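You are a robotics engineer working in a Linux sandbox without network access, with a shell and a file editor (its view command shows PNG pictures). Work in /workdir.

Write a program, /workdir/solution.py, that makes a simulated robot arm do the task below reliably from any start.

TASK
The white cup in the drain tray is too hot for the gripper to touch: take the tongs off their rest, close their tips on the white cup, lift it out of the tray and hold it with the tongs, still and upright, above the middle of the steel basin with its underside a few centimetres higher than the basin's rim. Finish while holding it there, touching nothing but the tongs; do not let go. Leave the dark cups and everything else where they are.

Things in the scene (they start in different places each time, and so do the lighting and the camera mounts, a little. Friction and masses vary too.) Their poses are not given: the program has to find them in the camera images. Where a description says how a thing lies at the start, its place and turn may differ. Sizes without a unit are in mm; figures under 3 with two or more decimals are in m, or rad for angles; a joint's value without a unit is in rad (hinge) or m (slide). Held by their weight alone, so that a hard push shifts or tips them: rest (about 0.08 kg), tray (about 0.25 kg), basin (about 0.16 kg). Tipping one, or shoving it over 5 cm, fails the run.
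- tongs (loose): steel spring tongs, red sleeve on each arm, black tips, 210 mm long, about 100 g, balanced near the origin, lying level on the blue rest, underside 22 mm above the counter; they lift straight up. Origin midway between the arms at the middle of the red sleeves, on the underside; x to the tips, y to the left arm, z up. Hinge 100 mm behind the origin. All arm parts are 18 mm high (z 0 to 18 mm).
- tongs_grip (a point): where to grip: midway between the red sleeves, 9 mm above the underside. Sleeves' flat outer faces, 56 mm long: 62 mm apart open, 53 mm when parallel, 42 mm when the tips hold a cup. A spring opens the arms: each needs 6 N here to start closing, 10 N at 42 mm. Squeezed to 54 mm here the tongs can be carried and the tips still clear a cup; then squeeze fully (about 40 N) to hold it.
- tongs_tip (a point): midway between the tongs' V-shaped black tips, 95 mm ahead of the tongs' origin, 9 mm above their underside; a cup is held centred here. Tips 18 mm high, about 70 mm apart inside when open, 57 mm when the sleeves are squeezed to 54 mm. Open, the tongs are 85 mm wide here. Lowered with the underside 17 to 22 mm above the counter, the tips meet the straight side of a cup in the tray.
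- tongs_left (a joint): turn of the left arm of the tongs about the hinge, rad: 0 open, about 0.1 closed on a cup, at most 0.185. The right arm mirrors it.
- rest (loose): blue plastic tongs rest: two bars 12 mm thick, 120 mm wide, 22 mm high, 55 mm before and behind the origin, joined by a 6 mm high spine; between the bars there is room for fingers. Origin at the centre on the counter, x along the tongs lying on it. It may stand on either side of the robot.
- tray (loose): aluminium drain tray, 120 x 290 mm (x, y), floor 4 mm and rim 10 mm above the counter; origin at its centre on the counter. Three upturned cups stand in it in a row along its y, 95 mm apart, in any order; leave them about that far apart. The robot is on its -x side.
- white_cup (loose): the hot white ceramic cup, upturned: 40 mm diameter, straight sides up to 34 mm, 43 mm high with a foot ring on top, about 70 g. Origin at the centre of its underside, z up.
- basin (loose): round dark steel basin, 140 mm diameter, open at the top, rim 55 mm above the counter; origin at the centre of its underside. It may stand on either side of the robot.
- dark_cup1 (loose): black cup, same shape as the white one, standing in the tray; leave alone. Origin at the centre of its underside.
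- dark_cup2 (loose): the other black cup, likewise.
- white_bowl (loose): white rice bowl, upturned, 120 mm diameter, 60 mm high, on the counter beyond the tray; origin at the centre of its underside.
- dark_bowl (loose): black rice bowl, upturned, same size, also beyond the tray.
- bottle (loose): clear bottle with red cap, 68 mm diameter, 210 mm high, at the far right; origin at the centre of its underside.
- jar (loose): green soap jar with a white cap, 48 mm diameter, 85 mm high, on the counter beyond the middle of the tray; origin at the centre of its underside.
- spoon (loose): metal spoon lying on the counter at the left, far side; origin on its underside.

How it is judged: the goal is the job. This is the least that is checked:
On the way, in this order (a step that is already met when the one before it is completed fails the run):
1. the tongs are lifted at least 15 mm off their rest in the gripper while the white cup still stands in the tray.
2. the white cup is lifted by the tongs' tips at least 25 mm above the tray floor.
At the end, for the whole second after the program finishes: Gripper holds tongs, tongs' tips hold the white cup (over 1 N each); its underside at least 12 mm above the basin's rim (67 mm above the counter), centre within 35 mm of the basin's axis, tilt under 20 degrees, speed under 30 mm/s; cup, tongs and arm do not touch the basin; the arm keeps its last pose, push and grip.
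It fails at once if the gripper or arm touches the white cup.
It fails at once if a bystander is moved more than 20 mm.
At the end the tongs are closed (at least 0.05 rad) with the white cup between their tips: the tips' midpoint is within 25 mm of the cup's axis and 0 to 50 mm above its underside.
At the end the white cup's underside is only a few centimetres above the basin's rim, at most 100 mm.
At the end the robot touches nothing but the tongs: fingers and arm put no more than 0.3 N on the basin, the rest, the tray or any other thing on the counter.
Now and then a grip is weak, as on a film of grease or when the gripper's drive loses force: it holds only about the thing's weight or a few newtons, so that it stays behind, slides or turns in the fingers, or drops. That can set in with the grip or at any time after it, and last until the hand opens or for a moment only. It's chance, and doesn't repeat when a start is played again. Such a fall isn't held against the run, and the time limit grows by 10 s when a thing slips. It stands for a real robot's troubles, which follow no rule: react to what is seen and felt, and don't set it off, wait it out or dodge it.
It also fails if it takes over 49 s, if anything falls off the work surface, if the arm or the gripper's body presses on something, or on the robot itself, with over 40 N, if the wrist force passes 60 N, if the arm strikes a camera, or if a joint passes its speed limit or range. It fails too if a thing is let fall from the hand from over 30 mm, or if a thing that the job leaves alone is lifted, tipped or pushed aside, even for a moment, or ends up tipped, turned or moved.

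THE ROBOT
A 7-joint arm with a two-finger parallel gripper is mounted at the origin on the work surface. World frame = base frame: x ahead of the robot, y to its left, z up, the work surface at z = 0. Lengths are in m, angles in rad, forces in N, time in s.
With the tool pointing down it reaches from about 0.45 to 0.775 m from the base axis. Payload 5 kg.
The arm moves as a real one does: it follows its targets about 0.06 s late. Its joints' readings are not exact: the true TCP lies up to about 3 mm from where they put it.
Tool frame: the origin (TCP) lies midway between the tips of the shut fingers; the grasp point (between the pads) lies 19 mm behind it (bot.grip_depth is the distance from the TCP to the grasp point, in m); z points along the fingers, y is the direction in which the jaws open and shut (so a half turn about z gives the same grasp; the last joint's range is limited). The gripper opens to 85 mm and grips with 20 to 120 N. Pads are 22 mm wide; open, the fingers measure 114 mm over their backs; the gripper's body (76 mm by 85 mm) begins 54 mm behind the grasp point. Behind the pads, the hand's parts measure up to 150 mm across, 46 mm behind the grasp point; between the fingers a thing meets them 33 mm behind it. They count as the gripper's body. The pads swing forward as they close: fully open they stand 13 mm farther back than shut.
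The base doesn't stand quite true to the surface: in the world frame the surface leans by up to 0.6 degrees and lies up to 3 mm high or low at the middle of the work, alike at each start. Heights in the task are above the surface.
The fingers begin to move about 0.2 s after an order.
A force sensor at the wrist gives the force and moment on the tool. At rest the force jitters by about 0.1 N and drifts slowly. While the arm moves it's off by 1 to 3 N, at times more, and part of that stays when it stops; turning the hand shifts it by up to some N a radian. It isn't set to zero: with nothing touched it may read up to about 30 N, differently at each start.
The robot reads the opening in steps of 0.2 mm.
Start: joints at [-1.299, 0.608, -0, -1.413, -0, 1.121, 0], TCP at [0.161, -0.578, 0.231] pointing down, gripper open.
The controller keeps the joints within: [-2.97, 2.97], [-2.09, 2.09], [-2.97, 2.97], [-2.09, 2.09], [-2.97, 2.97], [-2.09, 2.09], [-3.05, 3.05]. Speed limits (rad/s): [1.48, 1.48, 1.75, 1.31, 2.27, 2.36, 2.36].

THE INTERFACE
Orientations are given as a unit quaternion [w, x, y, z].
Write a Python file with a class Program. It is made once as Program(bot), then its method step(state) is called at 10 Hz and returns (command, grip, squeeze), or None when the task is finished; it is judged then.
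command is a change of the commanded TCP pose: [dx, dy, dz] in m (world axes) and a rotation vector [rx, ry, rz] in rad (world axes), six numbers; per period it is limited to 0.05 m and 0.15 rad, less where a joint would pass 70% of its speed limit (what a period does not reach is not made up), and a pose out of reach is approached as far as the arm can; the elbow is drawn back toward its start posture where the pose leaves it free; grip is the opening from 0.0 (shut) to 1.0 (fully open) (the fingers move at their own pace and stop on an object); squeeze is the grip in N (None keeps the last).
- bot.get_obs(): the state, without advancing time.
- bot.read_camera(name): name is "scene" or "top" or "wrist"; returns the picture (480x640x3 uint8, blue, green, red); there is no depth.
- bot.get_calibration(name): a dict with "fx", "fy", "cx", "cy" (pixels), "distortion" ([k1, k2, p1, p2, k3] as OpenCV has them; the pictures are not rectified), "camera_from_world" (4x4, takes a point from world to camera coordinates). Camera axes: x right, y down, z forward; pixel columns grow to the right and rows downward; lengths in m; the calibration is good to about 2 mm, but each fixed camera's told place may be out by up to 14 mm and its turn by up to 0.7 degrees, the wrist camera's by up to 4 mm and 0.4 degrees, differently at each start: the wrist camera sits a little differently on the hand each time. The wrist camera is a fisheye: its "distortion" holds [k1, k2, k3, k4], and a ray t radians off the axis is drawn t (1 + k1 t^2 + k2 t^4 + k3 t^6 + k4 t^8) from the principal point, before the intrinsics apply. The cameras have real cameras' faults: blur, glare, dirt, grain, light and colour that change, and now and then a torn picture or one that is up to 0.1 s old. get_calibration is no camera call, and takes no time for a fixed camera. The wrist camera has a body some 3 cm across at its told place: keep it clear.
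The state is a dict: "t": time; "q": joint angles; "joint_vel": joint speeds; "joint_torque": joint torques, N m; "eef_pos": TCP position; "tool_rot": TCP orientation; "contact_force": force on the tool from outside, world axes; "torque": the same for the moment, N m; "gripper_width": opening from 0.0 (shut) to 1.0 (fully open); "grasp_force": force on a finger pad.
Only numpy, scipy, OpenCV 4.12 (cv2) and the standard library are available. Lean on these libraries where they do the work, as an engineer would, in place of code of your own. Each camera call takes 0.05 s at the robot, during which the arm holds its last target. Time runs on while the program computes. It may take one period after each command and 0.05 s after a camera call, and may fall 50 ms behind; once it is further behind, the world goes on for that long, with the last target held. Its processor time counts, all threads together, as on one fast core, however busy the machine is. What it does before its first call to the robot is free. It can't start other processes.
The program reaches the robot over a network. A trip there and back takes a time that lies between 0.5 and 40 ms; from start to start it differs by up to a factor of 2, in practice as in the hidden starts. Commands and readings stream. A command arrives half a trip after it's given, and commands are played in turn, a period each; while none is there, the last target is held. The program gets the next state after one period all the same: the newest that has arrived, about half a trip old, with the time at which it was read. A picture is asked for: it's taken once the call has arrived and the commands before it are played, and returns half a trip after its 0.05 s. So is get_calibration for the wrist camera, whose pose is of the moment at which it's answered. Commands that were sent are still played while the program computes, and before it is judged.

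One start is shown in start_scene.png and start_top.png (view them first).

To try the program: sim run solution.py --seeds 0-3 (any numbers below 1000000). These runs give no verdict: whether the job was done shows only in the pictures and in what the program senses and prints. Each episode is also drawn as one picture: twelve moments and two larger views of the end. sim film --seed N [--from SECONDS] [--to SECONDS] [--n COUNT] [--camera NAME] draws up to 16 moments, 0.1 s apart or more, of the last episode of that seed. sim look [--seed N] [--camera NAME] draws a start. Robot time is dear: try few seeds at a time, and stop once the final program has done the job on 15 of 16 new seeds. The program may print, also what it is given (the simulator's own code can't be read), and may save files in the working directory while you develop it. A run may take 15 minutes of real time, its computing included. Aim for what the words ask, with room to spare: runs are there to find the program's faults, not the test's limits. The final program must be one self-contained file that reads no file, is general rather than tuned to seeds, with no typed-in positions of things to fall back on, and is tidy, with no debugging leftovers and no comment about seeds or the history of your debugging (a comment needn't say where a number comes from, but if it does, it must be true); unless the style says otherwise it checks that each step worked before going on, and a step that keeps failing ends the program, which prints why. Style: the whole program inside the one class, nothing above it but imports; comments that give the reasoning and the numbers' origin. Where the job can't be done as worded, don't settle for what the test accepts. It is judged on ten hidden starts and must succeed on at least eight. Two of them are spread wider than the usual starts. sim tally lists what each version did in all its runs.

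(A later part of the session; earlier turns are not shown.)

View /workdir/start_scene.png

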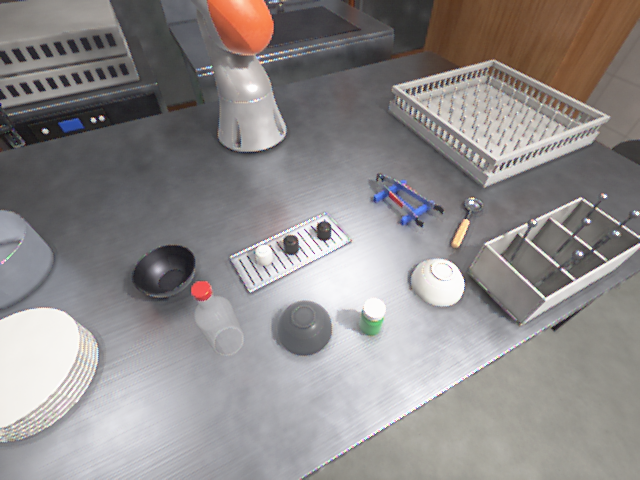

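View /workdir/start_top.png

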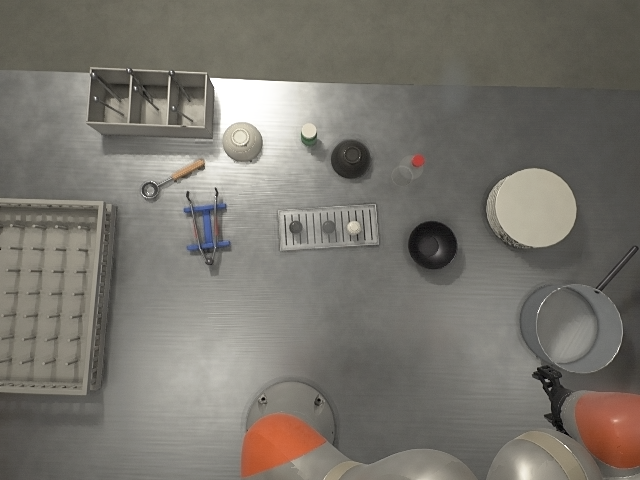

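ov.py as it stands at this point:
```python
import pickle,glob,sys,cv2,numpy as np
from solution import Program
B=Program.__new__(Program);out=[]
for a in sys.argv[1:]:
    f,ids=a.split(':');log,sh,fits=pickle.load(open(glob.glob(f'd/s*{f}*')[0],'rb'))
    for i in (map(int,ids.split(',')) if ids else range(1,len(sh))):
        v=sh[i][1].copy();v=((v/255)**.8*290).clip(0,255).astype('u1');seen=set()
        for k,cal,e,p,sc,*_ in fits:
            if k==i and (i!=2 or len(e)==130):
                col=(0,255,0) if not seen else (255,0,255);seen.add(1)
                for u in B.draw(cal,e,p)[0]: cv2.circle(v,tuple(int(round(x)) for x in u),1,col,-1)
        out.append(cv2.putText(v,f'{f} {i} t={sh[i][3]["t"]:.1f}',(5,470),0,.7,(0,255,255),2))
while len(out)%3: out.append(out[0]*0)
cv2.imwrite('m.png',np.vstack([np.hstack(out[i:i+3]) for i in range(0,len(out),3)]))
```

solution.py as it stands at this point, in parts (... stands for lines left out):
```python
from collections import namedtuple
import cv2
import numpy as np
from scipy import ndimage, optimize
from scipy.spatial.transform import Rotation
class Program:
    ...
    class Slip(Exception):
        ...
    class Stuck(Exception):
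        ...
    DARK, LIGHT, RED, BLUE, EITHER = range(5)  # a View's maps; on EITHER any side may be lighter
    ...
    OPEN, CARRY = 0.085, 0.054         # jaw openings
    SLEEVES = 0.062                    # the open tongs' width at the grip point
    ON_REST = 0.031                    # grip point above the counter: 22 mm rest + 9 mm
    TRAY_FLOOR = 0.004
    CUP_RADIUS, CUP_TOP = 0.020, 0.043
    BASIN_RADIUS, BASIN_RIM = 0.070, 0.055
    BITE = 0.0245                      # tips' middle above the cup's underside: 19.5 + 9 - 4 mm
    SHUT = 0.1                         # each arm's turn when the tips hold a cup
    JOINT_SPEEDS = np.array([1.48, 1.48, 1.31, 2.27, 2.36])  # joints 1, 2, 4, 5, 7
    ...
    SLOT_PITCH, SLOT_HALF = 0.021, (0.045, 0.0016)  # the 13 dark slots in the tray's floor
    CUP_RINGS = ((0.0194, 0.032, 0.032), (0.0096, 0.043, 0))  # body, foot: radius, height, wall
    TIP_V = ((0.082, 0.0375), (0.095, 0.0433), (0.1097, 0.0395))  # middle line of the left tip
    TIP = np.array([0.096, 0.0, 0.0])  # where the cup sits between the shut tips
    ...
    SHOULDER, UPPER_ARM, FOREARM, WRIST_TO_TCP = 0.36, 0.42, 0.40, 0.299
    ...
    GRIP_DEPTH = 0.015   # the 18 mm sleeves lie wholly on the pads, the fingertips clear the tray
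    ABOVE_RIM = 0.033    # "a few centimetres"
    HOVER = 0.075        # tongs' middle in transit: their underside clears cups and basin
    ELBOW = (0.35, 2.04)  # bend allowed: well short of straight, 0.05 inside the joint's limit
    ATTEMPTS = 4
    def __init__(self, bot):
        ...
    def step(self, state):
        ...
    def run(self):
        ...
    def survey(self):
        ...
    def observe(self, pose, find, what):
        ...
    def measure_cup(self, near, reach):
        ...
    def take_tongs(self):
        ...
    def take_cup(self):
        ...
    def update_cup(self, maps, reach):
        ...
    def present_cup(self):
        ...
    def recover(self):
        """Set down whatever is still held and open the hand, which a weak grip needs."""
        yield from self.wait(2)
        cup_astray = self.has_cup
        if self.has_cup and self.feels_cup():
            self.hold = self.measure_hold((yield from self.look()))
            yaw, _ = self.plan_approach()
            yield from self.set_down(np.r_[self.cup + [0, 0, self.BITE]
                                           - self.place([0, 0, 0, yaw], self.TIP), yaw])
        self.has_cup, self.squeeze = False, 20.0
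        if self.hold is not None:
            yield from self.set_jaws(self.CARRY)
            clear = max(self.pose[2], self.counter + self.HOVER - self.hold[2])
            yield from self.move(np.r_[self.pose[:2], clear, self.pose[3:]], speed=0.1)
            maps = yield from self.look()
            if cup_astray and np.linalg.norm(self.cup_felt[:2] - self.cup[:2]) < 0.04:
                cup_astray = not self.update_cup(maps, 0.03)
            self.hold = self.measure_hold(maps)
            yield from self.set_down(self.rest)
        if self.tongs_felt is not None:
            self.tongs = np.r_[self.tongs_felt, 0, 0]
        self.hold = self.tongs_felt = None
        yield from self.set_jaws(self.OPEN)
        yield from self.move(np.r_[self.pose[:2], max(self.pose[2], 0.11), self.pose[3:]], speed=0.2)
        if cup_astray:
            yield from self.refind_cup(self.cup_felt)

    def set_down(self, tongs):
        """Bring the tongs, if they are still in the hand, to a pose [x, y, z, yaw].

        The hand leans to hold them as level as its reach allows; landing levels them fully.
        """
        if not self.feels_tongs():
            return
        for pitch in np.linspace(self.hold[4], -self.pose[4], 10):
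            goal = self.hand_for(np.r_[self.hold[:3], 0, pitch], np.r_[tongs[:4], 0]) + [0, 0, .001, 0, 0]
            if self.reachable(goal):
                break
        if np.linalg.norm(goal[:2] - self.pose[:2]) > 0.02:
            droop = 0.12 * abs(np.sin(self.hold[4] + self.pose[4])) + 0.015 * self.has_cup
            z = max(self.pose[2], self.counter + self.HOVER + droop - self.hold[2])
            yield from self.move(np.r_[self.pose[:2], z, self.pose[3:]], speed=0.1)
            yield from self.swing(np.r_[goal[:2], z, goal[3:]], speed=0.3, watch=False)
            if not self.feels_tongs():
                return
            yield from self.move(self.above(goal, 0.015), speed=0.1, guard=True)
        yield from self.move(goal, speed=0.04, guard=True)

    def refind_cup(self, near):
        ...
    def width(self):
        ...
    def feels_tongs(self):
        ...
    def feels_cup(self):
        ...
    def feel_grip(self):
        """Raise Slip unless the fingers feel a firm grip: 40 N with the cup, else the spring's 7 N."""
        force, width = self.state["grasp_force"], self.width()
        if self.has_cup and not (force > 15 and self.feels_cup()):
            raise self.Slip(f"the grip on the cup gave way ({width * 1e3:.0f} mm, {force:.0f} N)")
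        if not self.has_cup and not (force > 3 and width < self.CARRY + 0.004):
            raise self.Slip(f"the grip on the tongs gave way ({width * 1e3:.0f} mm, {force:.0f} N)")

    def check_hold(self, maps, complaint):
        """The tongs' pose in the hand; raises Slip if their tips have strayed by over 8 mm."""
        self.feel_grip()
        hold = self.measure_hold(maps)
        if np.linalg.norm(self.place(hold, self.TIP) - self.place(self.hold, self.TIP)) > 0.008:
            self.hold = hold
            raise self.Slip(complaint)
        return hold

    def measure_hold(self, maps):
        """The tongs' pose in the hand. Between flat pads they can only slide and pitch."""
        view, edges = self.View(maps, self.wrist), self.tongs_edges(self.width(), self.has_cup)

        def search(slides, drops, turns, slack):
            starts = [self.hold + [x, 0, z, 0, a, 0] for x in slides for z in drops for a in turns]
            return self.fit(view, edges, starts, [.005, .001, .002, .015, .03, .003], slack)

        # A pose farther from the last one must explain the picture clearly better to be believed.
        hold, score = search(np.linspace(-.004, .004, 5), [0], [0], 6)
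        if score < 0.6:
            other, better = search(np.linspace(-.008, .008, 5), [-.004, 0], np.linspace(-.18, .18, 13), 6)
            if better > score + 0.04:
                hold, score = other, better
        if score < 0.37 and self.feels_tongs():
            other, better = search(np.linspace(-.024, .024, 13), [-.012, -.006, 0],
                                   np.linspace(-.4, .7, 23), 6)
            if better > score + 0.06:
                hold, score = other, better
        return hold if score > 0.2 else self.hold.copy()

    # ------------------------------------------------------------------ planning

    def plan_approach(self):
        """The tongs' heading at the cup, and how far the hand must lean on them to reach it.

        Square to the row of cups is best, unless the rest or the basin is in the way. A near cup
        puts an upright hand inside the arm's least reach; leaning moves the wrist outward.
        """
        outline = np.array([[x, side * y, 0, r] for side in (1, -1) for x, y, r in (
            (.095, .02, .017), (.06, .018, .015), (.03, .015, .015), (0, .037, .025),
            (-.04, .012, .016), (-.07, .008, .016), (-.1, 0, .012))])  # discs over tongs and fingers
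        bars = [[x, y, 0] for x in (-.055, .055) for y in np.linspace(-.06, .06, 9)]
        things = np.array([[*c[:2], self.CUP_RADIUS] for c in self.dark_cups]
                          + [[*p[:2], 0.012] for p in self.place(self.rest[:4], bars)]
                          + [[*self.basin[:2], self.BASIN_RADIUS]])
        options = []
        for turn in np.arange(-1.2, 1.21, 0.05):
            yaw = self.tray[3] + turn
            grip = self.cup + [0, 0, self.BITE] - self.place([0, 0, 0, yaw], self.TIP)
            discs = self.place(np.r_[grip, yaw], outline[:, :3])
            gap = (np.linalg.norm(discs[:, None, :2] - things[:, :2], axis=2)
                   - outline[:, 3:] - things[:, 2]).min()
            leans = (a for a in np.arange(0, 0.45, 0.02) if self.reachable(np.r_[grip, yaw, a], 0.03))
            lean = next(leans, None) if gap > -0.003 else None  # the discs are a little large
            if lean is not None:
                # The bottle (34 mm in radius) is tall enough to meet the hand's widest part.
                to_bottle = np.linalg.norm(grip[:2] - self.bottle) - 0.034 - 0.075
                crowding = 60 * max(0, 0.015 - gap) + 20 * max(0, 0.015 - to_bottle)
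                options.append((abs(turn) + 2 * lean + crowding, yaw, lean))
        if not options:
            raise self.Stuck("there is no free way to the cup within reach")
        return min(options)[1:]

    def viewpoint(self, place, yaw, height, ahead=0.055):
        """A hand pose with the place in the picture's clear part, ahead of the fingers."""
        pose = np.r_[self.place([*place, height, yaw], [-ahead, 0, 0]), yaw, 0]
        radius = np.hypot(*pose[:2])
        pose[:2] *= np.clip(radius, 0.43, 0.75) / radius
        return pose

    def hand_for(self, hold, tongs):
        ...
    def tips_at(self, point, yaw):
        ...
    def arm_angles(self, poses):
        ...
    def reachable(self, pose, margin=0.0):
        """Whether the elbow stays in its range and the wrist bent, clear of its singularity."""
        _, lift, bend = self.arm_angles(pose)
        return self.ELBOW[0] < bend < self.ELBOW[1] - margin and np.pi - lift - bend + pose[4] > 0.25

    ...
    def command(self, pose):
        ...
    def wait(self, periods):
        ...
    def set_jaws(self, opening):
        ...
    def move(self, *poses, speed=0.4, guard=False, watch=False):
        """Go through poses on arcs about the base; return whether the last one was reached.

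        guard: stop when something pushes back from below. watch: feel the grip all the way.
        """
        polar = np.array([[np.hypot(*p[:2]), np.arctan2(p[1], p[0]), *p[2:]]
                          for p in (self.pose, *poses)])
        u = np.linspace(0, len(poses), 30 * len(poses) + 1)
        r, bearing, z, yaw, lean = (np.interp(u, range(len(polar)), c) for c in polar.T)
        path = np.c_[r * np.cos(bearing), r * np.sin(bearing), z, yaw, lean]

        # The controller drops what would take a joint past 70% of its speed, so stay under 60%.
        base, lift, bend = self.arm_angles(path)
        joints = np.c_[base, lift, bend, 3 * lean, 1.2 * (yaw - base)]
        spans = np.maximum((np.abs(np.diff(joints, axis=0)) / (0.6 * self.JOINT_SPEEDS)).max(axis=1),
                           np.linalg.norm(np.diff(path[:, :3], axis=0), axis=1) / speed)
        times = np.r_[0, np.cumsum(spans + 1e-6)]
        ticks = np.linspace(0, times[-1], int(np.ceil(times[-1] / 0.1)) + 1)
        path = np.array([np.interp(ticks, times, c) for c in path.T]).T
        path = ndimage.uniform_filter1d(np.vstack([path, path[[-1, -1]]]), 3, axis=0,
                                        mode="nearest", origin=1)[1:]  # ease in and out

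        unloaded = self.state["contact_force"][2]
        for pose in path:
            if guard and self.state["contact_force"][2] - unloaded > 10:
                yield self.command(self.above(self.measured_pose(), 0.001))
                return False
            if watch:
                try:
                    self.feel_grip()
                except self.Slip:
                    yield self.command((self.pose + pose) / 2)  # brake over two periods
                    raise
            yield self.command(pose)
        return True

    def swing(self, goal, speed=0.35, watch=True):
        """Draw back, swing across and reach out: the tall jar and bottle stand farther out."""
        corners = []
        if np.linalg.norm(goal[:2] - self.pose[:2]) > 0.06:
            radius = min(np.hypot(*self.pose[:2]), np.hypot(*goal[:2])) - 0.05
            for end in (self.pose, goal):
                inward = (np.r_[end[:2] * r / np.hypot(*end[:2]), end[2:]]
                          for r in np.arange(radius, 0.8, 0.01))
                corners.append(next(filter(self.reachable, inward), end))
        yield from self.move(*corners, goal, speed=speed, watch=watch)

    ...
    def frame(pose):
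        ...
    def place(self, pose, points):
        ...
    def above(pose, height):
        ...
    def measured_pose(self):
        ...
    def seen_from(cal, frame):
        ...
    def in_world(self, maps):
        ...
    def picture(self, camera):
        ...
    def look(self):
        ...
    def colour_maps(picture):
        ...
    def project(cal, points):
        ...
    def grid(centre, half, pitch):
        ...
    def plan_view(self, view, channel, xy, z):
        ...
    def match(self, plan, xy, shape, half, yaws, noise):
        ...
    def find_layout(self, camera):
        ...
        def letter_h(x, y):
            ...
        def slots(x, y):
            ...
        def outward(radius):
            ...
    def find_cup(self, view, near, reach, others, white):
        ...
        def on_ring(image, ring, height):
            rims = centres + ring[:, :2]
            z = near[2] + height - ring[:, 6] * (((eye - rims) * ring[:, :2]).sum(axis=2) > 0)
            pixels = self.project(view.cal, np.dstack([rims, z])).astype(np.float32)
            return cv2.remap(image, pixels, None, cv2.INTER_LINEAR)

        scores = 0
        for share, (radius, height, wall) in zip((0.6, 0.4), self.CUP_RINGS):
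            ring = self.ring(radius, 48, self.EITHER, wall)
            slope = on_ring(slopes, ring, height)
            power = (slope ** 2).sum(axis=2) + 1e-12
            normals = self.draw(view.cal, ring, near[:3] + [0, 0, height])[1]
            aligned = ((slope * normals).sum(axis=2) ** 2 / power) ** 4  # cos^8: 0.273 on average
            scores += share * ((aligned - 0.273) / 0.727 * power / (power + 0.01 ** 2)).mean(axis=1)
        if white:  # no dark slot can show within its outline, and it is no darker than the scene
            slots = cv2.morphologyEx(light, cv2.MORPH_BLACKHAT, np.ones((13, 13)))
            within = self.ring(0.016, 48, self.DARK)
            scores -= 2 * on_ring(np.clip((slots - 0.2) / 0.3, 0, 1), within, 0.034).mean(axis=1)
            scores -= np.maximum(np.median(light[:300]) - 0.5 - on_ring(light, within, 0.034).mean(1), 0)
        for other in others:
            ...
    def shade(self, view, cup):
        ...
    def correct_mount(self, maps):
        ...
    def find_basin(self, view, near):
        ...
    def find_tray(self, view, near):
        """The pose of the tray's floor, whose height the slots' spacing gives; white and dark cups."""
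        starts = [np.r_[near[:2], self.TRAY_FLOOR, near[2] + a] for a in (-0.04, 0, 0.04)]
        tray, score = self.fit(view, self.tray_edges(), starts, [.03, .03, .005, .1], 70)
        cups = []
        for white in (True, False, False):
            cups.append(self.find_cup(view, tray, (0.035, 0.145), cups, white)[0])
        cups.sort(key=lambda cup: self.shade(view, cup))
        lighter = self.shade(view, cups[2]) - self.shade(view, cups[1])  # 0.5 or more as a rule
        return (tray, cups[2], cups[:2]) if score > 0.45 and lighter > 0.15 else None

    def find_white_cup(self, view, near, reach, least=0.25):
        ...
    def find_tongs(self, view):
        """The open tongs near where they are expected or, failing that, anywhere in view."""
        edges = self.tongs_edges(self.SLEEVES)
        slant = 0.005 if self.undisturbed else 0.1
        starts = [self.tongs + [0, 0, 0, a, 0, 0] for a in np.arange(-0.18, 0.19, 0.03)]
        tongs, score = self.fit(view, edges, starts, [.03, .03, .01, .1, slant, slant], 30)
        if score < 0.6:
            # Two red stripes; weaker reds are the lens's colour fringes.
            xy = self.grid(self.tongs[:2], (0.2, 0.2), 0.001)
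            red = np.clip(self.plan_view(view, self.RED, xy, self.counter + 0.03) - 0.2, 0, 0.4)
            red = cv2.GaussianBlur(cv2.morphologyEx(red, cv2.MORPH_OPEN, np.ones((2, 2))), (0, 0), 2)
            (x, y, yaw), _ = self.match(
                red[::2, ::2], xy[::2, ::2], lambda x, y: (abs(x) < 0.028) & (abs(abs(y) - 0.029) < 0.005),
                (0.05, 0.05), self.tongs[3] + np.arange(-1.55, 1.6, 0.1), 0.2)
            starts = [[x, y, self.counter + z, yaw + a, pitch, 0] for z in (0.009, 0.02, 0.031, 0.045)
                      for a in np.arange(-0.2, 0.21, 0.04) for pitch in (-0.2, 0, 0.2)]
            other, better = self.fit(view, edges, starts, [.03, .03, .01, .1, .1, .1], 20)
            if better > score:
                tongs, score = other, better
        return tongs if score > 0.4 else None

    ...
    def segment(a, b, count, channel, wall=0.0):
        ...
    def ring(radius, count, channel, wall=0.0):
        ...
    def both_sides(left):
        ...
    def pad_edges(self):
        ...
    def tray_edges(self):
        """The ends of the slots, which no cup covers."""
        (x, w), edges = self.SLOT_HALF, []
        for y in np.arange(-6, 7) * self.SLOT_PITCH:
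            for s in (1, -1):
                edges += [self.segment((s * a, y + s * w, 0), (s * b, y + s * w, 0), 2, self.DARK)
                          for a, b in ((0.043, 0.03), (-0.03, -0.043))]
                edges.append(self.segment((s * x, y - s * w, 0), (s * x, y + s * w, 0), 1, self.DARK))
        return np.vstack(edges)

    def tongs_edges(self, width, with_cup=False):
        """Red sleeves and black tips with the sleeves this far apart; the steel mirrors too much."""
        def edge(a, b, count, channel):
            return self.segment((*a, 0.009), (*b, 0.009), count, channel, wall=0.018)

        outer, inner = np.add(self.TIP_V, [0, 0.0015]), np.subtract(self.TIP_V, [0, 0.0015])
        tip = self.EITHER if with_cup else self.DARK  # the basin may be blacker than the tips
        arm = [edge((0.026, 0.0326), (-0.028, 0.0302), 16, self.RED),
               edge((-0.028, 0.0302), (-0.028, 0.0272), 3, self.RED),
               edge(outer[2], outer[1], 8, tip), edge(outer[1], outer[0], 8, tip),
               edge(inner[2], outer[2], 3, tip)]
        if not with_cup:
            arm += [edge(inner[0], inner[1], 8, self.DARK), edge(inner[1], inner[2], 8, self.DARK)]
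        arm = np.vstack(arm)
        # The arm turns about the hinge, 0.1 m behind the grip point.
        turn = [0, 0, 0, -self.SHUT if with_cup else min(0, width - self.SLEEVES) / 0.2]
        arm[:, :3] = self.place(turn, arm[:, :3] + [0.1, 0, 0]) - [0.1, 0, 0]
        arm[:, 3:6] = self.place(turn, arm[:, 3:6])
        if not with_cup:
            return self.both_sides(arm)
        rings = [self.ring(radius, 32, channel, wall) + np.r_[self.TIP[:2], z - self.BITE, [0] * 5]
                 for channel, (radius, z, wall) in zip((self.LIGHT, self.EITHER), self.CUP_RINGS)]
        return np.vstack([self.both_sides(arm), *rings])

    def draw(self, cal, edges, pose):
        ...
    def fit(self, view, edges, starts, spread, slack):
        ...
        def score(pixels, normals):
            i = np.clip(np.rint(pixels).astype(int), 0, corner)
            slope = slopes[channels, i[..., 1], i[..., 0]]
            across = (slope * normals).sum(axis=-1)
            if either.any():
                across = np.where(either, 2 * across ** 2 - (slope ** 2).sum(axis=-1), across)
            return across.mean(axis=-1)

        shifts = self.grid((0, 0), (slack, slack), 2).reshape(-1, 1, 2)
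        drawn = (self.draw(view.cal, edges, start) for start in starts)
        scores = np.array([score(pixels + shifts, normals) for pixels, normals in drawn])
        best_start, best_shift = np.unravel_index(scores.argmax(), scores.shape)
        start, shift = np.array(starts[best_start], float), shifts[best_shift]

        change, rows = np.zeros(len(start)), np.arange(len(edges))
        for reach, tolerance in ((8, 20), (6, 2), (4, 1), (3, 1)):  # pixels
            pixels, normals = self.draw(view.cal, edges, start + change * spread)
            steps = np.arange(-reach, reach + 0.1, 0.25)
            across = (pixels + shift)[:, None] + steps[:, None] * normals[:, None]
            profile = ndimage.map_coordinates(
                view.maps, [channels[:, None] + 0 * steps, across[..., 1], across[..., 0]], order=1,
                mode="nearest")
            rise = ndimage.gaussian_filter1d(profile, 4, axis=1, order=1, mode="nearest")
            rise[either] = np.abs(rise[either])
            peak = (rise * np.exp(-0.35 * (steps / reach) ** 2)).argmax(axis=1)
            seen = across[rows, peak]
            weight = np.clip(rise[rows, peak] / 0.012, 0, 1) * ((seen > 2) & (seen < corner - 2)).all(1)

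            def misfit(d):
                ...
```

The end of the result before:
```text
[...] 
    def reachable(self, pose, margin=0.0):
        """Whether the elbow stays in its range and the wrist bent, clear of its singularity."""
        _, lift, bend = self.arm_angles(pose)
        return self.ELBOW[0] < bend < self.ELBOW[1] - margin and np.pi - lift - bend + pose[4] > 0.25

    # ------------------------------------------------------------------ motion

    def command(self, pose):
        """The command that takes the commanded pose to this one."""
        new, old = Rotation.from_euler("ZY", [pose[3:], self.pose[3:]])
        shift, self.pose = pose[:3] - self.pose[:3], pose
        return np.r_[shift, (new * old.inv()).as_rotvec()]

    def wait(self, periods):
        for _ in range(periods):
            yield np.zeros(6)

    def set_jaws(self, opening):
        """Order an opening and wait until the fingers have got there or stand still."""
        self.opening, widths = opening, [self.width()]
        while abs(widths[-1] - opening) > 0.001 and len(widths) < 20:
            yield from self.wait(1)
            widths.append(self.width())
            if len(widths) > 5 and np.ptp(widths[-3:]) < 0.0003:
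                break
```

```bash
cd /workdir; python3 - <<'E'
s=open('solution.py').read()
def rep(a,b,n=1):
    global s
    assert s.count(a)==n,(a,s.count(a))
    s=s.replace(a,b)
def sec(a,b,new):
    global s
    i=s.index(a);j=s.index(b,i);s=s[:i]+new+s[j:]
sec("    def check_hold(","    # ------------------------------------------------------------------ planning",'''    def check_hold(self, maps, complaint):
        """The tongs' pose in the hand; raises Slip if they are not seen within 8 mm of the last.

        The tips' place is measured to about 2 mm, so 8 mm is a real shift.
        """
        self.feel_grip()
        hold, seen = self.measure_hold(maps)
        shift = np.linalg.norm(self.place(hold, self.TIP) - self.place(self.hold, self.TIP))
        if not seen or shift > 0.008:
            self.hold = hold
            raise self.Slip(complaint)
        return hold

    def measure_hold(self, maps):
        """The tongs' pose in the hand and whether they were seen; if not, the last known pose.

        Between flat pads they can only slide and pitch. Part of them is hidden, so true matches
        score only 0.35 to 0.7 here.
        """
        view, edges = self.View(maps, self.wrist), self.tongs_edges(self.width(), self.has_cup)

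        def search(slides, drops, turns):
            starts = [self.hold + [x, 0, z, 0, a, 0]
                      for x in np.linspace(*slides) for z in drops for a in np.linspace(*turns)]
            return self.fit(view, edges, starts, [.005, .001, .002, .015, .03, .003], 6)

        # A pose farther from the last one must explain the picture clearly better to be believed.
        hold, score = search((-.004, .004, 5), [0], (0, 0, 1))
        if score < 0.6:
            other, better = search((-.008, .008, 5), [-.004, 0], (-.18, .18, 13))
            if better > score + 0.04:
                hold, score = other, better
        if score < 0.37 and self.feels_tongs():
            other, better = search((-.024, .024, 13), [-.012, -.006, 0], (-.4, .7, 23))
            if better > score + 0.06:
                hold, score = other, better
        return (hold, True) if score > 0.2 else (self.hold, False)

''')
rep("self.hold = self.measure_hold((yield from self.look()))","self.hold, _ = self.measure_hold((yield from self.look()))")
rep("self.hold = self.measure_hold(maps)","self.hold, _ = self.measure_hold(maps)")
rep("        yield from self.move(np.r_[self.pose[:2], max(self.pose[2], 0.11), self.pose[3:]], speed=0.2)","        yield from self.rise_to(0.11, speed=0.2)  # fingertips above everything near by")
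rep('''            clear = max(self.pose[2], self.counter + self.HOVER - self.hold[2])
            yield from self.move(np.r_[self.pose[:2], clear, self.pose[3:]], speed=0.1)
''','''            yield from self.rise_to(self.HOVER - self.hold[2])
''')
rep('''            goal = self.hand_for(np.r_[self.hold[:3], 0, pitch], np.r_[tongs[:4], 0]) + [0, 0, .001, 0, 0]
''','''            goal = self.hand_for(np.r_[self.hold[:3], 0, pitch], np.r_[tongs[:4], 0])
            goal = self.above(goal, 0.001)  # so as not to press
''')
rep('''            droop = 0.12 * abs(np.sin(self.hold[4] + self.pose[4])) + 0.015 * self.has_cup
            z = max(self.pose[2], self.counter + self.HOVER + droop - self.hold[2])
            yield from self.move(np.r_[self.pose[:2], z, self.pose[3:]], speed=0.1)
            yield from self.swing(np.r_[goal[:2], z, goal[3:]], speed=0.3, watch=False)
''','''            # Either end is about 0.11 m from the grip; a cup hangs 15 mm below the tongs.
            droop = 0.12 * abs(np.sin(self.hold[4] + self.pose[4])) + 0.015 * self.has_cup
            yield from self.rise_to(self.HOVER + droop - self.hold[2])
            yield from self.swing(np.r_[goal[:2], self.pose[2], goal[3:]], speed=0.3, watch=False)
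''')
rep('''    def swing(self''','''    def rise_to(self, height, speed=0.1):
        """Go straight up until the TCP is at least this high above the counter."""
        rise = max(0, self.counter + height - self.pose[2])
        yield from self.move(self.above(self.pose, rise), speed=speed)

    def swing(self''')
rep('"""Raise Slip unless the fingers feel a firm grip: 40 N with the cup, else the spring\'s 7 N."""','"""Raise Slip unless the grip feels firm: 40 N with the cup, else the spring\'s 7 N."""')
rep('''        outline = np.array([[x, side''','''        # Discs (x, y, radius) that cover the tongs and the fingers, seen from above.
        outline = np.array([[x, side''')
rep("(-.1, 0, .012))])  # discs over tongs and fingers","(-.1, 0, .012))])")
rep('''            leans = (a for a in np.arange(0, 0.45, 0.02) if self.reachable(np.r_[grip, yaw, a], 0.03))
''','''            leans = (lean for lean in np.arange(0, 0.45, 0.02)
                     if self.reachable(np.r_[grip, yaw, lean], margin=0.03))
''')
rep('''                crowding = 60''','''                # Costs are in rad of turn: winning 15 mm of room is worth nearly a radian.
                crowding = 60''')
rep('''        return self.ELBOW[0] < bend < self.ELBOW[1] - margin and np.pi - lift - bend + pose[4] > 0.25''','''        wrist = np.pi - lift - bend + pose[4]
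        return self.ELBOW[0] < bend < self.ELBOW[1] - margin and wrist > 0.25''')
rep('''        radius = np.hypot(*pose[:2])
        pose[:2] *= np.clip(radius, 0.43, 0.75) / radius''','''        radius = np.hypot(*pose[:2])
        pose[:2] *= np.clip(radius, 0.43, 0.75) / radius  # the upright hand's reach up there''')
rep('''        spans = np.maximum((np.abs(np.diff(joints, axis=0)) / (0.6 * self.JOINT_SPEEDS)).max(axis=1),
                           np.linalg.norm(np.diff(path[:, :3], axis=0), axis=1) / speed)
''','''        spans = np.c_[np.abs(np.diff(joints, axis=0)) / (0.6 * self.JOINT_SPEEDS),
                      np.linalg.norm(np.diff(path[:, :3], axis=0), axis=1) / speed].max(axis=1)
''')
rep("        base, lift, bend = self.arm_angles(path)\n","        # Lean and yaw stand in for the wrist's joints, with factors that err on the slow side.\n        base, lift, bend = self.arm_angles(path)\n")
rep('''> 10:
''','''> 10:  # motion alone gives 3 N
''')
rep('''            scores -= np.maximum(np.median(light[:300]) - 0.5 - on_ring(light, within, 0.034).mean(1), 0)
''','''            scene = np.median(light[:300])  # the fingers fill the rows below
            scores -= np.maximum(scene - 0.5 - on_ring(light, within, 0.034).mean(axis=1), 0)
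''')
rep('"""The pose of the tray\'s floor, whose height the slots\' spacing gives; white and dark cups."""','"""The tray\'s floor (the slots\' spacing gives its height), the white cup, the dark cups."""')
sec("            red = cv2.GaussianBlur(cv2.morphologyEx","            other, better = self.fit(view, edges, starts, [.03, .03, .01, .1, .1, .1]",'''            red = cv2.morphologyEx(red, cv2.MORPH_OPEN, np.ones((2, 2)))
            (x, y, yaw), _ = self.match(
                cv2.GaussianBlur(red, (0, 0), 2)[::2, ::2], xy[::2, ::2],
                lambda x, y: (abs(x) < 0.028) & (abs(abs(y) - 0.029) < 0.005), (0.05, 0.05),
                self.tongs[3] + np.arange(-1.55, 1.6, 0.1), 0.2)
            starts = [[x, y, self.counter + z, yaw + a, pitch, 0]
                      for z in (0.009, 0.02, self.ON_REST, 0.045)  # from the counter upward
                      for a in np.arange(-0.2, 0.21, 0.04) for pitch in (-0.2, 0, 0.2)]
''')
rep('''                edges.append(self.segment((s * x, y - s * w, 0), (s * x, y + s * w, 0), 1, self.DARK))''','''                end = (s * x, y - s * w, 0), (s * x, y + s * w, 0)
                edges.append(self.segment(*end, 1, self.DARK))''')
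rep('"""Red sleeves and black tips with the sleeves this far apart; the steel mirrors too much."""','''"""The red sleeves, this far apart, and the black tips; the steel mirrors too much to use.

        The sleeves' corners and the tips' 3 mm thickness are measured in wrist pictures.
        """''')
rep('''            weight = np.clip(rise[rows, peak] / 0.012, 0, 1) * ((seen > 2) & (seen < corner - 2)).all(1)
''','''            in_picture = ((seen > 2) & (seen < corner - 2)).all(axis=1)
            weight = np.clip(rise[rows, peak] / 0.012, 0, 1) * in_picture  # faint edges count less
''')
open('solution.py','w').write(s)
E
python3 -m pyflakes solution.py; awk 'length>100{print FNR": "length}' solution.py; wc -l solution.py
mk(){ (echo "MODE='$1';DELAY=$2"; cat inj.py) > i_$1.py; cat solution.py dev.py i_$1.py > t_$1.py; sim run t_$1.py --seeds $3 > o_$1.txt; }
mk tongs 0.5 37; mk false 0.4 39;  for m in tongs false; do echo == $m; cat o_$m.txt; done
```

```text
870 solution.py
== tongs
seed 37: ran (30.22 s, 2.42 s of it while the program computed)
  peaks (forces smoothed over 0.04 s; joint_speed as a share of its limit): {'wrist_N': 16.63, 'joint_speed': 0.59}
  printed:
    layout [([0.501, 0.321, 0.105], 0.83), ([0.465, -0.024, -0.105], 0.99), ([0.588, -0.279], 1.08), ([0.708, -0.381], 0.84)]
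      2.4 #1 n72/1 0.80 [-0.9, -0.5, -1.0] w85.0 f0.0
      2.4 #1 n60/1 0.91 [580.3, -281.6, 36.4] w85.0 f0.0
      3.8 #2 n130/3 0.80 [459.6, -47.7, -0.9, -4.7] w85.0 f0.0
       cup [466.5 -15.   -0.9] 0.33 6.09
       cup [471.2  67.8  -0.9] 0.77 5.33
       cup [ 447.5 -119.4   -0.9] 0.72 4.88
       cup [465.5 -15.   -0.9] 0.36 6.06
      6.5 #4 n108/13 0.75 [488.5, 322.8, 24.3, 4.8, -0.0, -0.4] w85.0 f0.0
      7.8 #5 n108/13 0.77 [487.6, 322.5, 25.1, 4.7, 0.2, -0.7] w85.0 f0.0
     10.9 #6 n108/5 0.59 [-1.1, 0.0, 12.0, -0.2, -14.1, -0.2] w54.2 f7.0
     10.9 #6 n108/130 0.59 [-1.1, 0.0, 12.0, -0.2, -14.1, -0.2] w54.2 f7.0
    At 11.9 s the grip on the tongs gave way (64 mm, 0 N); starting again from the tongs.
     13.3 #7 n108/5 0.15 [-5.9, -1.4, 10.7, -0.9, -13.3, -0.2] w67.0 f0.0
     13.3 #7 n108/130 0.20 [-11.3, -3.6, 12.7, 0.6, -12.9, -0.2] w67.0 f0.0
     15.5 #8 n108/13 0.15 [396.0, 267.6, 69.4, -8.8, 1.9, 6.3] w85.0 f0.0
     15.5 #8 n108/132 0.56 [345.4, 215.2, 11.1, 1.1, -2.5, 0.5] w85.0 f0.0
     17.0 #9 n108/13 0.53 [347.0, 214.6, 13.6, 3.5, -3.0, -4.0] w85.0 f0.0
     17.0 #9 n108/132 0.48 [349.2, 215.1, 13.5, 6.9, 4.3, -5.8] w85.0 f0.0
     20.4 #10 n108/5 0.48 [5.3, 0.1, 9.7, 0.8, -14.9, 0.1] w54.2 f8.7
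     20.4 #10 n108/130 0.48 [5.4, 0.1, 9.2, 0.8, -15.2, 0.1] w54.2 f8.7
     21.9 #11 n108/5 0.39 [3.3, 0.2, 8.7, 0.9, -13.6, 0.0] w54.2 f8.7
     21.9 #11 n108/130 0.39 [3.3, 0.2, 8.7, 0.9, -13.6, 0.0] w54.2 f8.7
       cup [459.5 -12.   -0.9] 0.06 5.82
     23.6 #12 n108/5 0.44 [2.3, 0.1, 9.5, 1.2, -13.7, 0.1] w54.2 f8.7
     23.6 #12 n108/130 0.46 [2.7, 0.1, 9.2, 1.2, -14.4, 0.1] w54.2 f8.7
     25.4 #13 n140/5 0.31 [3.1, -0.4, 9.6, 0.6, -12.2, -0.0] w42.3 f40.6
     25.4 #13 n140/130 0.34 [1.7, -0.6, 10.3, 1.0, -10.6, -0.0] w42.3 f40.6
     25.4 #13 n140/897 0.34 [2.0, -0.7, 9.4, 1.7, -9.5, 0.0] w42.3 f40.6
     28.5 #14 n140/5 0.36 [3.6, -0.3, 7.0, 0.3, -14.4, 0.1] w42.3 f40.6
     28.5 #14 n140/130 0.36 [3.6, -0.3, 7.1, 0.3, -14.3, 0.1] w42.3 f40.6
     28.5 #14 n140/897 0.36 [3.6, -0.3, 7.1, 0.3, -14.2, 0.1] w42.3 f40.6
    Holding the white cup above the basin.
    d/s1799221023.635.pkl
seed 37 drawn, picture: /workdir/pics/film_28_37.png
1 run
== false
seed 39: ran (39.08 s, 1.49 s of it while the program computed)
  peaks (forces smoothed over 0.04 s; joint_speed as a share of its limit): {'wrist_N': 9.59, 'joint_speed': 0.57}
  printed:
    layout [([0.438, 0.273, -0.105], 1.02), ([0.612, 0.009, 0.052], 0.95), ([0.429, -0.213], 0.85), ([0.201, -0.621], -0.0)]
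      2.2 #1 n72/1 0.80 [1.6, -3.3, 1.4] w85.0 f0.0
      2.2 #1 n60/1 0.91 [427.7, -205.7, 39.9] w85.0 f0.0
      3.5 #2 n130/3 0.77 [611.8, -4.3, -1.9, 1.9] w85.0 f0.0
       cup [597.9 103.   -1.9] 0.6 5.84
       cup [617.3  16.6  -1.9] 0.6 4.49
       cup [618.4 -78.7  -1.9] 0.5 4.8
       cup [597.9 104.   -1.9] 0.55 5.8
      5.9 #4 n108/13 0.79 [434.9, 286.4, 24.0, -9.1, 0.3, -0.2] w85.0 f0.0
      6.8 #5 n108/13 0.78 [434.8, 285.9, 24.7, -9.1, 0.6, -0.2] w85.0 f0.0
      9.9 #6 n108/5 0.66 [-0.9, 0.2, 12.6, 0.3, -0.4, -0.0] w54.2 f7.1
     11.6 #7 n108/5 0.67 [-1.0, 0.2, 12.6, 0.4, -0.2, -0.0] w54.2 f7.1
       cup [596.9 104.   -1.9] 0.49 5.93
     13.2 #8 n108/5 0.56 [-1.5, 0.1, 12.5, 0.4, -0.5, 0.0] w54.2 f7.1
     13.2 #8 n108/130 0.56 [-1.5, 0.1, 12.9, 0.4, -0.3, 0.0] w54.2 f7.1
     14.9 #9 n140/5 0.44 [-1.6, 0.4, 10.9, -0.1, -1.1, 0.1] w41.3 f42.3
     14.9 #9 n140/130 0.44 [-1.6, 0.4, 10.9, -0.1, -1.1, 0.1] w41.3 f42.3
    At 16.4 s TEST; starting again from the tongs.
     17.0 #10 n140/5 0.41 [-1.9, 0.4, 10.6, 0.2, -0.2, -0.1] w41.3 f42.3
     17.0 #10 n140/130 0.42 [-1.9, 0.4, 10.6, 0.2, -0.1, -0.0] w41.3 f42.3
       cup [596.9 105.   -1.9] 0.49 5.9
     21.2 #11 n108/5 0.66 [-1.4, 0.1, 12.3, 0.4, -0.5, -0.1] w54.0 f7.1
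     26.0 #12 n108/13 0.77 [436.8, 286.5, 24.9, -8.8, 1.2, -1.2] w85.0 f0.0
     26.9 #13 n108/13 0.78 [436.6, 286.3, 25.1, -9.0, 0.9, -0.4] w85.0 f0.0
     29.9 #14 n108/5 0.66 [-1.0, 0.1, 12.1, 0.3, -0.8, -0.0] w54.2 f7.1
     31.6 #15 n108/5 0.65 [-1.5, 0.1, 11.5, 0.5, -1.0, -0.0] w54.2 f7.1
       cup [596.9 105.   -1.9] 0.49 5.95
     33.2 #16 n108/5 0.56 [-1.7, 0.1, 12.3, 0.4, -0.9, 0.0] w54.2 f7.1
     33.2 #16 n108/130 0.56 [-1.7, 0.1, 12.2, 0.4, -1.0, 0.0] w54.2 f7.1
     34.9 #17 n140/5 0.43 [-1.7, 0.5, 9.9, -0.1, -1.7, 0.1] w41.3 f42.2
     34.9 #17 n140/130 0.43 [-1.7, 0.5, 9.9, -0.1, -1.7, 0.1] w41.3 f42.2
     37.6 #18 n140/5 0.44 [-1.9, 0.2, 9.7, 0.3, -1.3, 0.1] w41.3 f42.2
     37.6 #18 n140/130 0.44 [-1.9, 0.2, 9.7, 0.3, -1.3, 0.1] w41.3 f42.2
    Holding the white cup above the basin.
    d/s1799221180.422.pkl
seed 39 drawn, picture: /workdir/pics/film_29_39.png
1 run
```

```bash
cd /workdir; python3 ov.py 023.635:2,3,8,9,10,11,12,13,14
```

View /workdir/m.png

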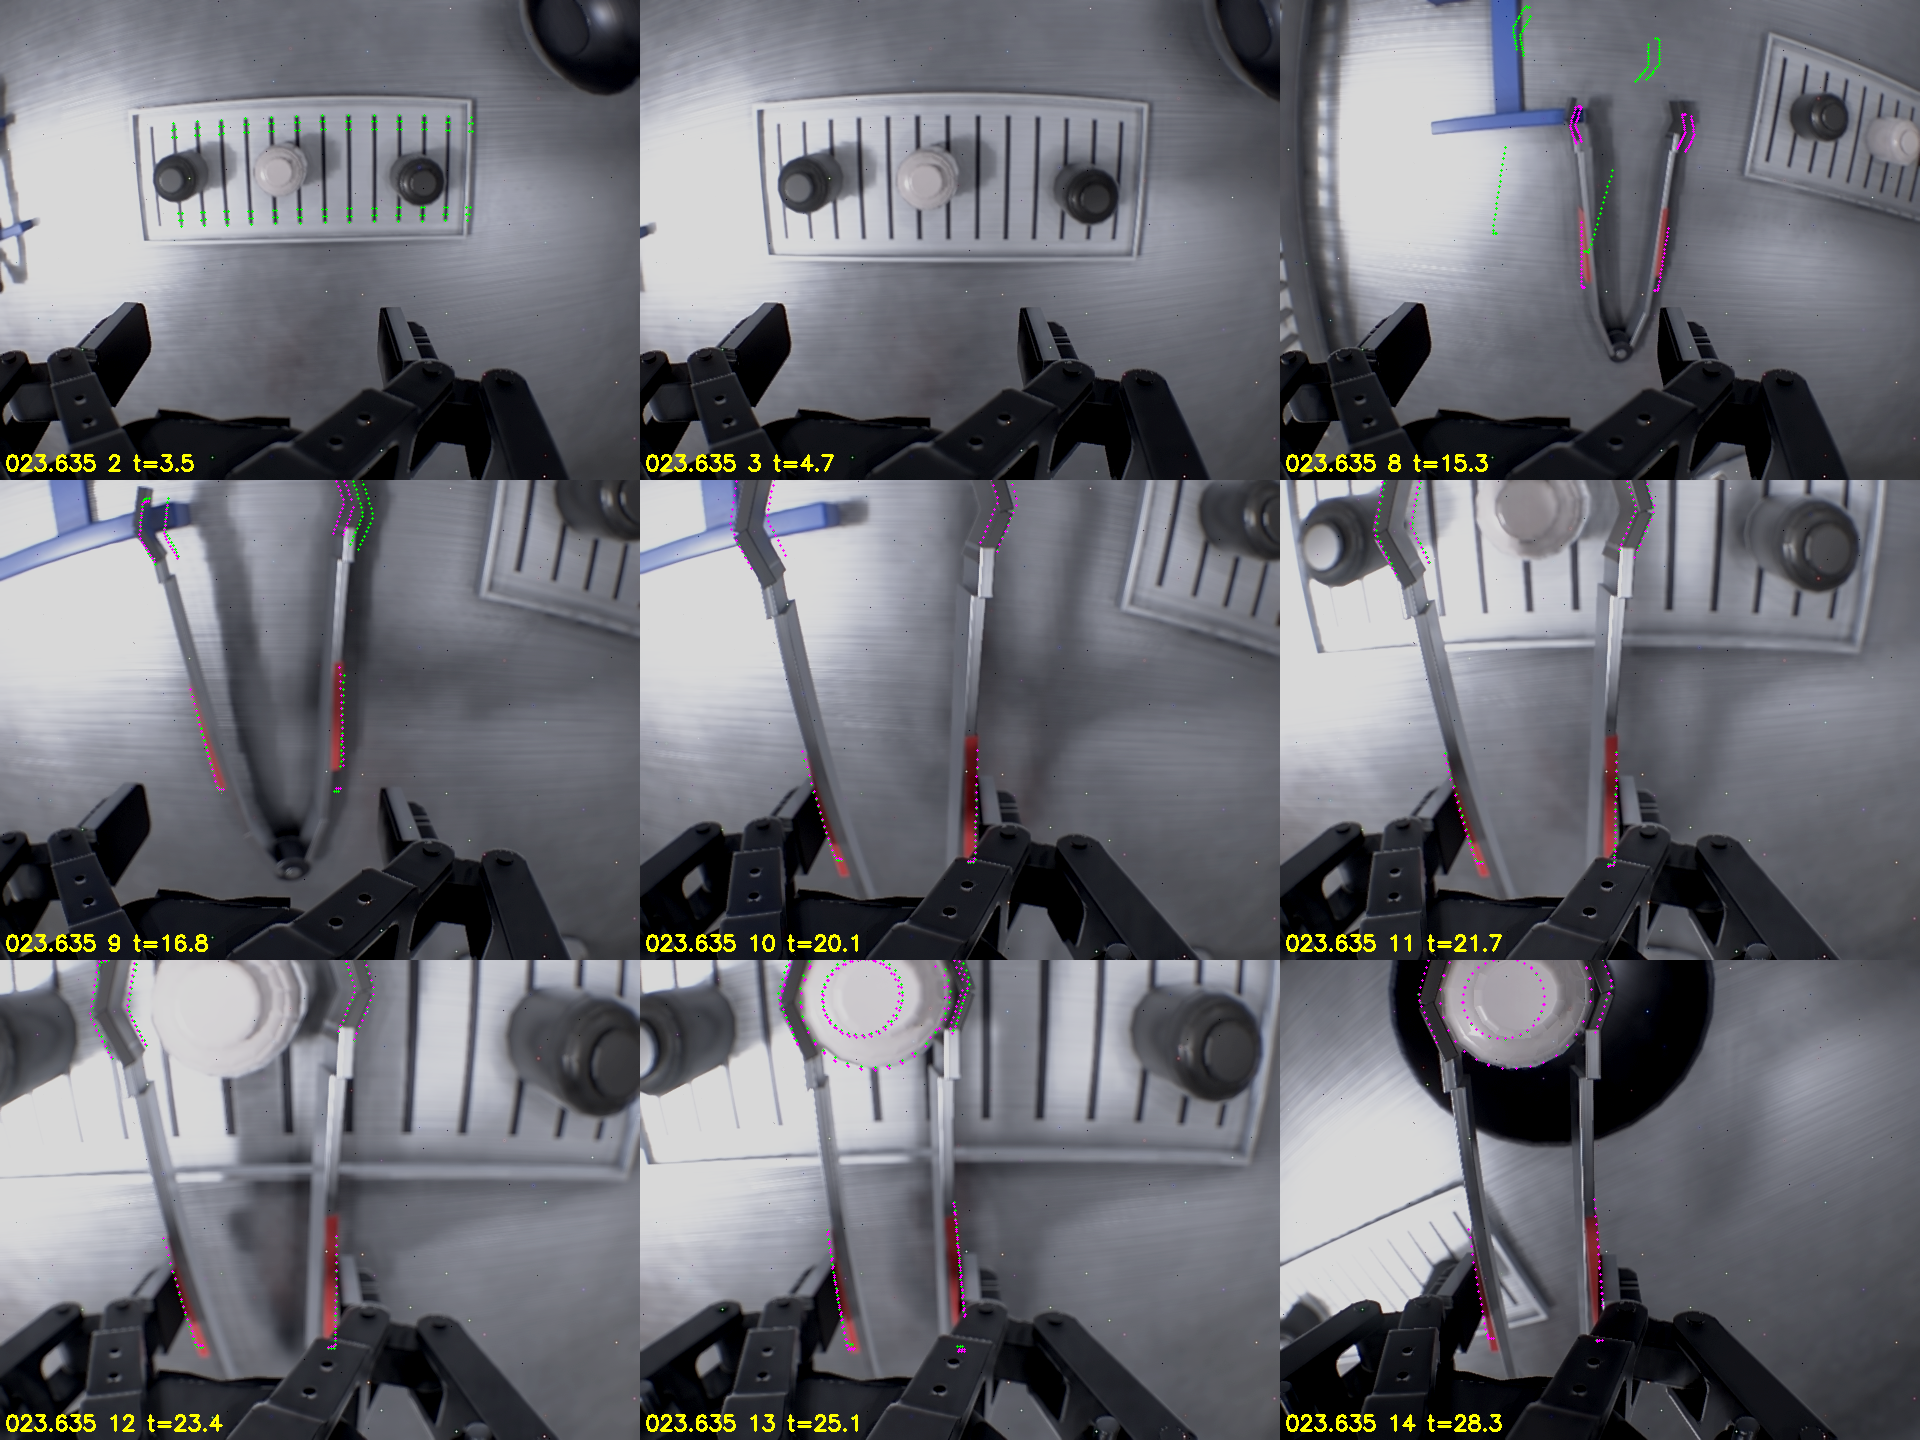

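```bash
cd /workdir; sim run solution.py --seeds 1000-1007
```

```text
seed 1000: ran (21.32 s, 1.09 s of it while the program computed)
  peaks (forces smoothed over 0.04 s; joint_speed as a share of its limit): {'wrist_N': 11.78, 'joint_speed': 0.6}
  printed:
    Holding the white cup above the basin.
seed 1001: ran (22.78 s, 1.44 s of it while the program computed)
  peaks (forces smoothed over 0.04 s; joint_speed as a share of its limit): {'wrist_N': 10.24, 'joint_speed': 0.58}
  printed:
    Holding the white cup above the basin.
seed 1002: ran (21.45 s, 1.16 s of it while the program computed)
  peaks (forces smoothed over 0.04 s; joint_speed as a share of its limit): {'wrist_N': 10.22, 'joint_speed': 0.6}
  printed:
    Holding the white cup above the basin.
seed 1003: ran (22.87 s, 1.04 s of it while the program computed)
  peaks (forces smoothed over 0.04 s; joint_speed as a share of its limit): {'wrist_N': 9.01, 'joint_speed': 0.58}
  printed:
    Holding the white cup above the basin.
seed 1004: ran (23.22 s, 1.2 s of it while the program computed)
  peaks (forces smoothed over 0.04 s; joint_speed as a share of its limit): {'wrist_N': 11.18, 'joint_speed': 0.59}
  printed:
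    Holding the white cup above the basin.
seed 1005: ran (23.83 s, 1.32 s of it while the program computed)
  peaks (forces smoothed over 0.04 s; joint_speed as a share of its limit): {'wrist_N': 10.22, 'joint_speed': 0.58}
  printed:
    Holding the white cup above the basin.
seed 1006: ran (20.24 s, 1.6 s of it while the program computed)
  peaks (forces smoothed over 0.04 s; joint_speed as a share of its limit): {'wrist_N': 10.14, 'joint_speed': 0.59}
  printed:
    Holding the white cup above the basin.
seed 1007: ran (19.67 s, 1.14 s of it while the program computed)
  peaks (forces smoothed over 0.04 s; joint_speed as a share of its limit): {'wrist_N': 11.63, 'joint_speed': 0.56}
  printed:
    Holding the white cup above the basin.
seed 1000 drawn, picture: /workdir/pics/film_37_1000.png
seed 1001 drawn, picture: /workdir/pics/film_37_1001.png
seed 1002 drawn, picture: /workdir/pics/film_37_1002.png
seed 1003 drawn, picture: /workdir/pics/film_37_1003.png
seed 1004 drawn, picture: /workdir/pics/film_37_1004.png
seed 1005 drawn, picture: /workdir/pics/film_37_1005.png
seed 1006 drawn, picture: /workdir/pics/film_37_1006.png
seed 1007 drawn, picture: /workdir/pics/film_37_1007.png
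8 run
```

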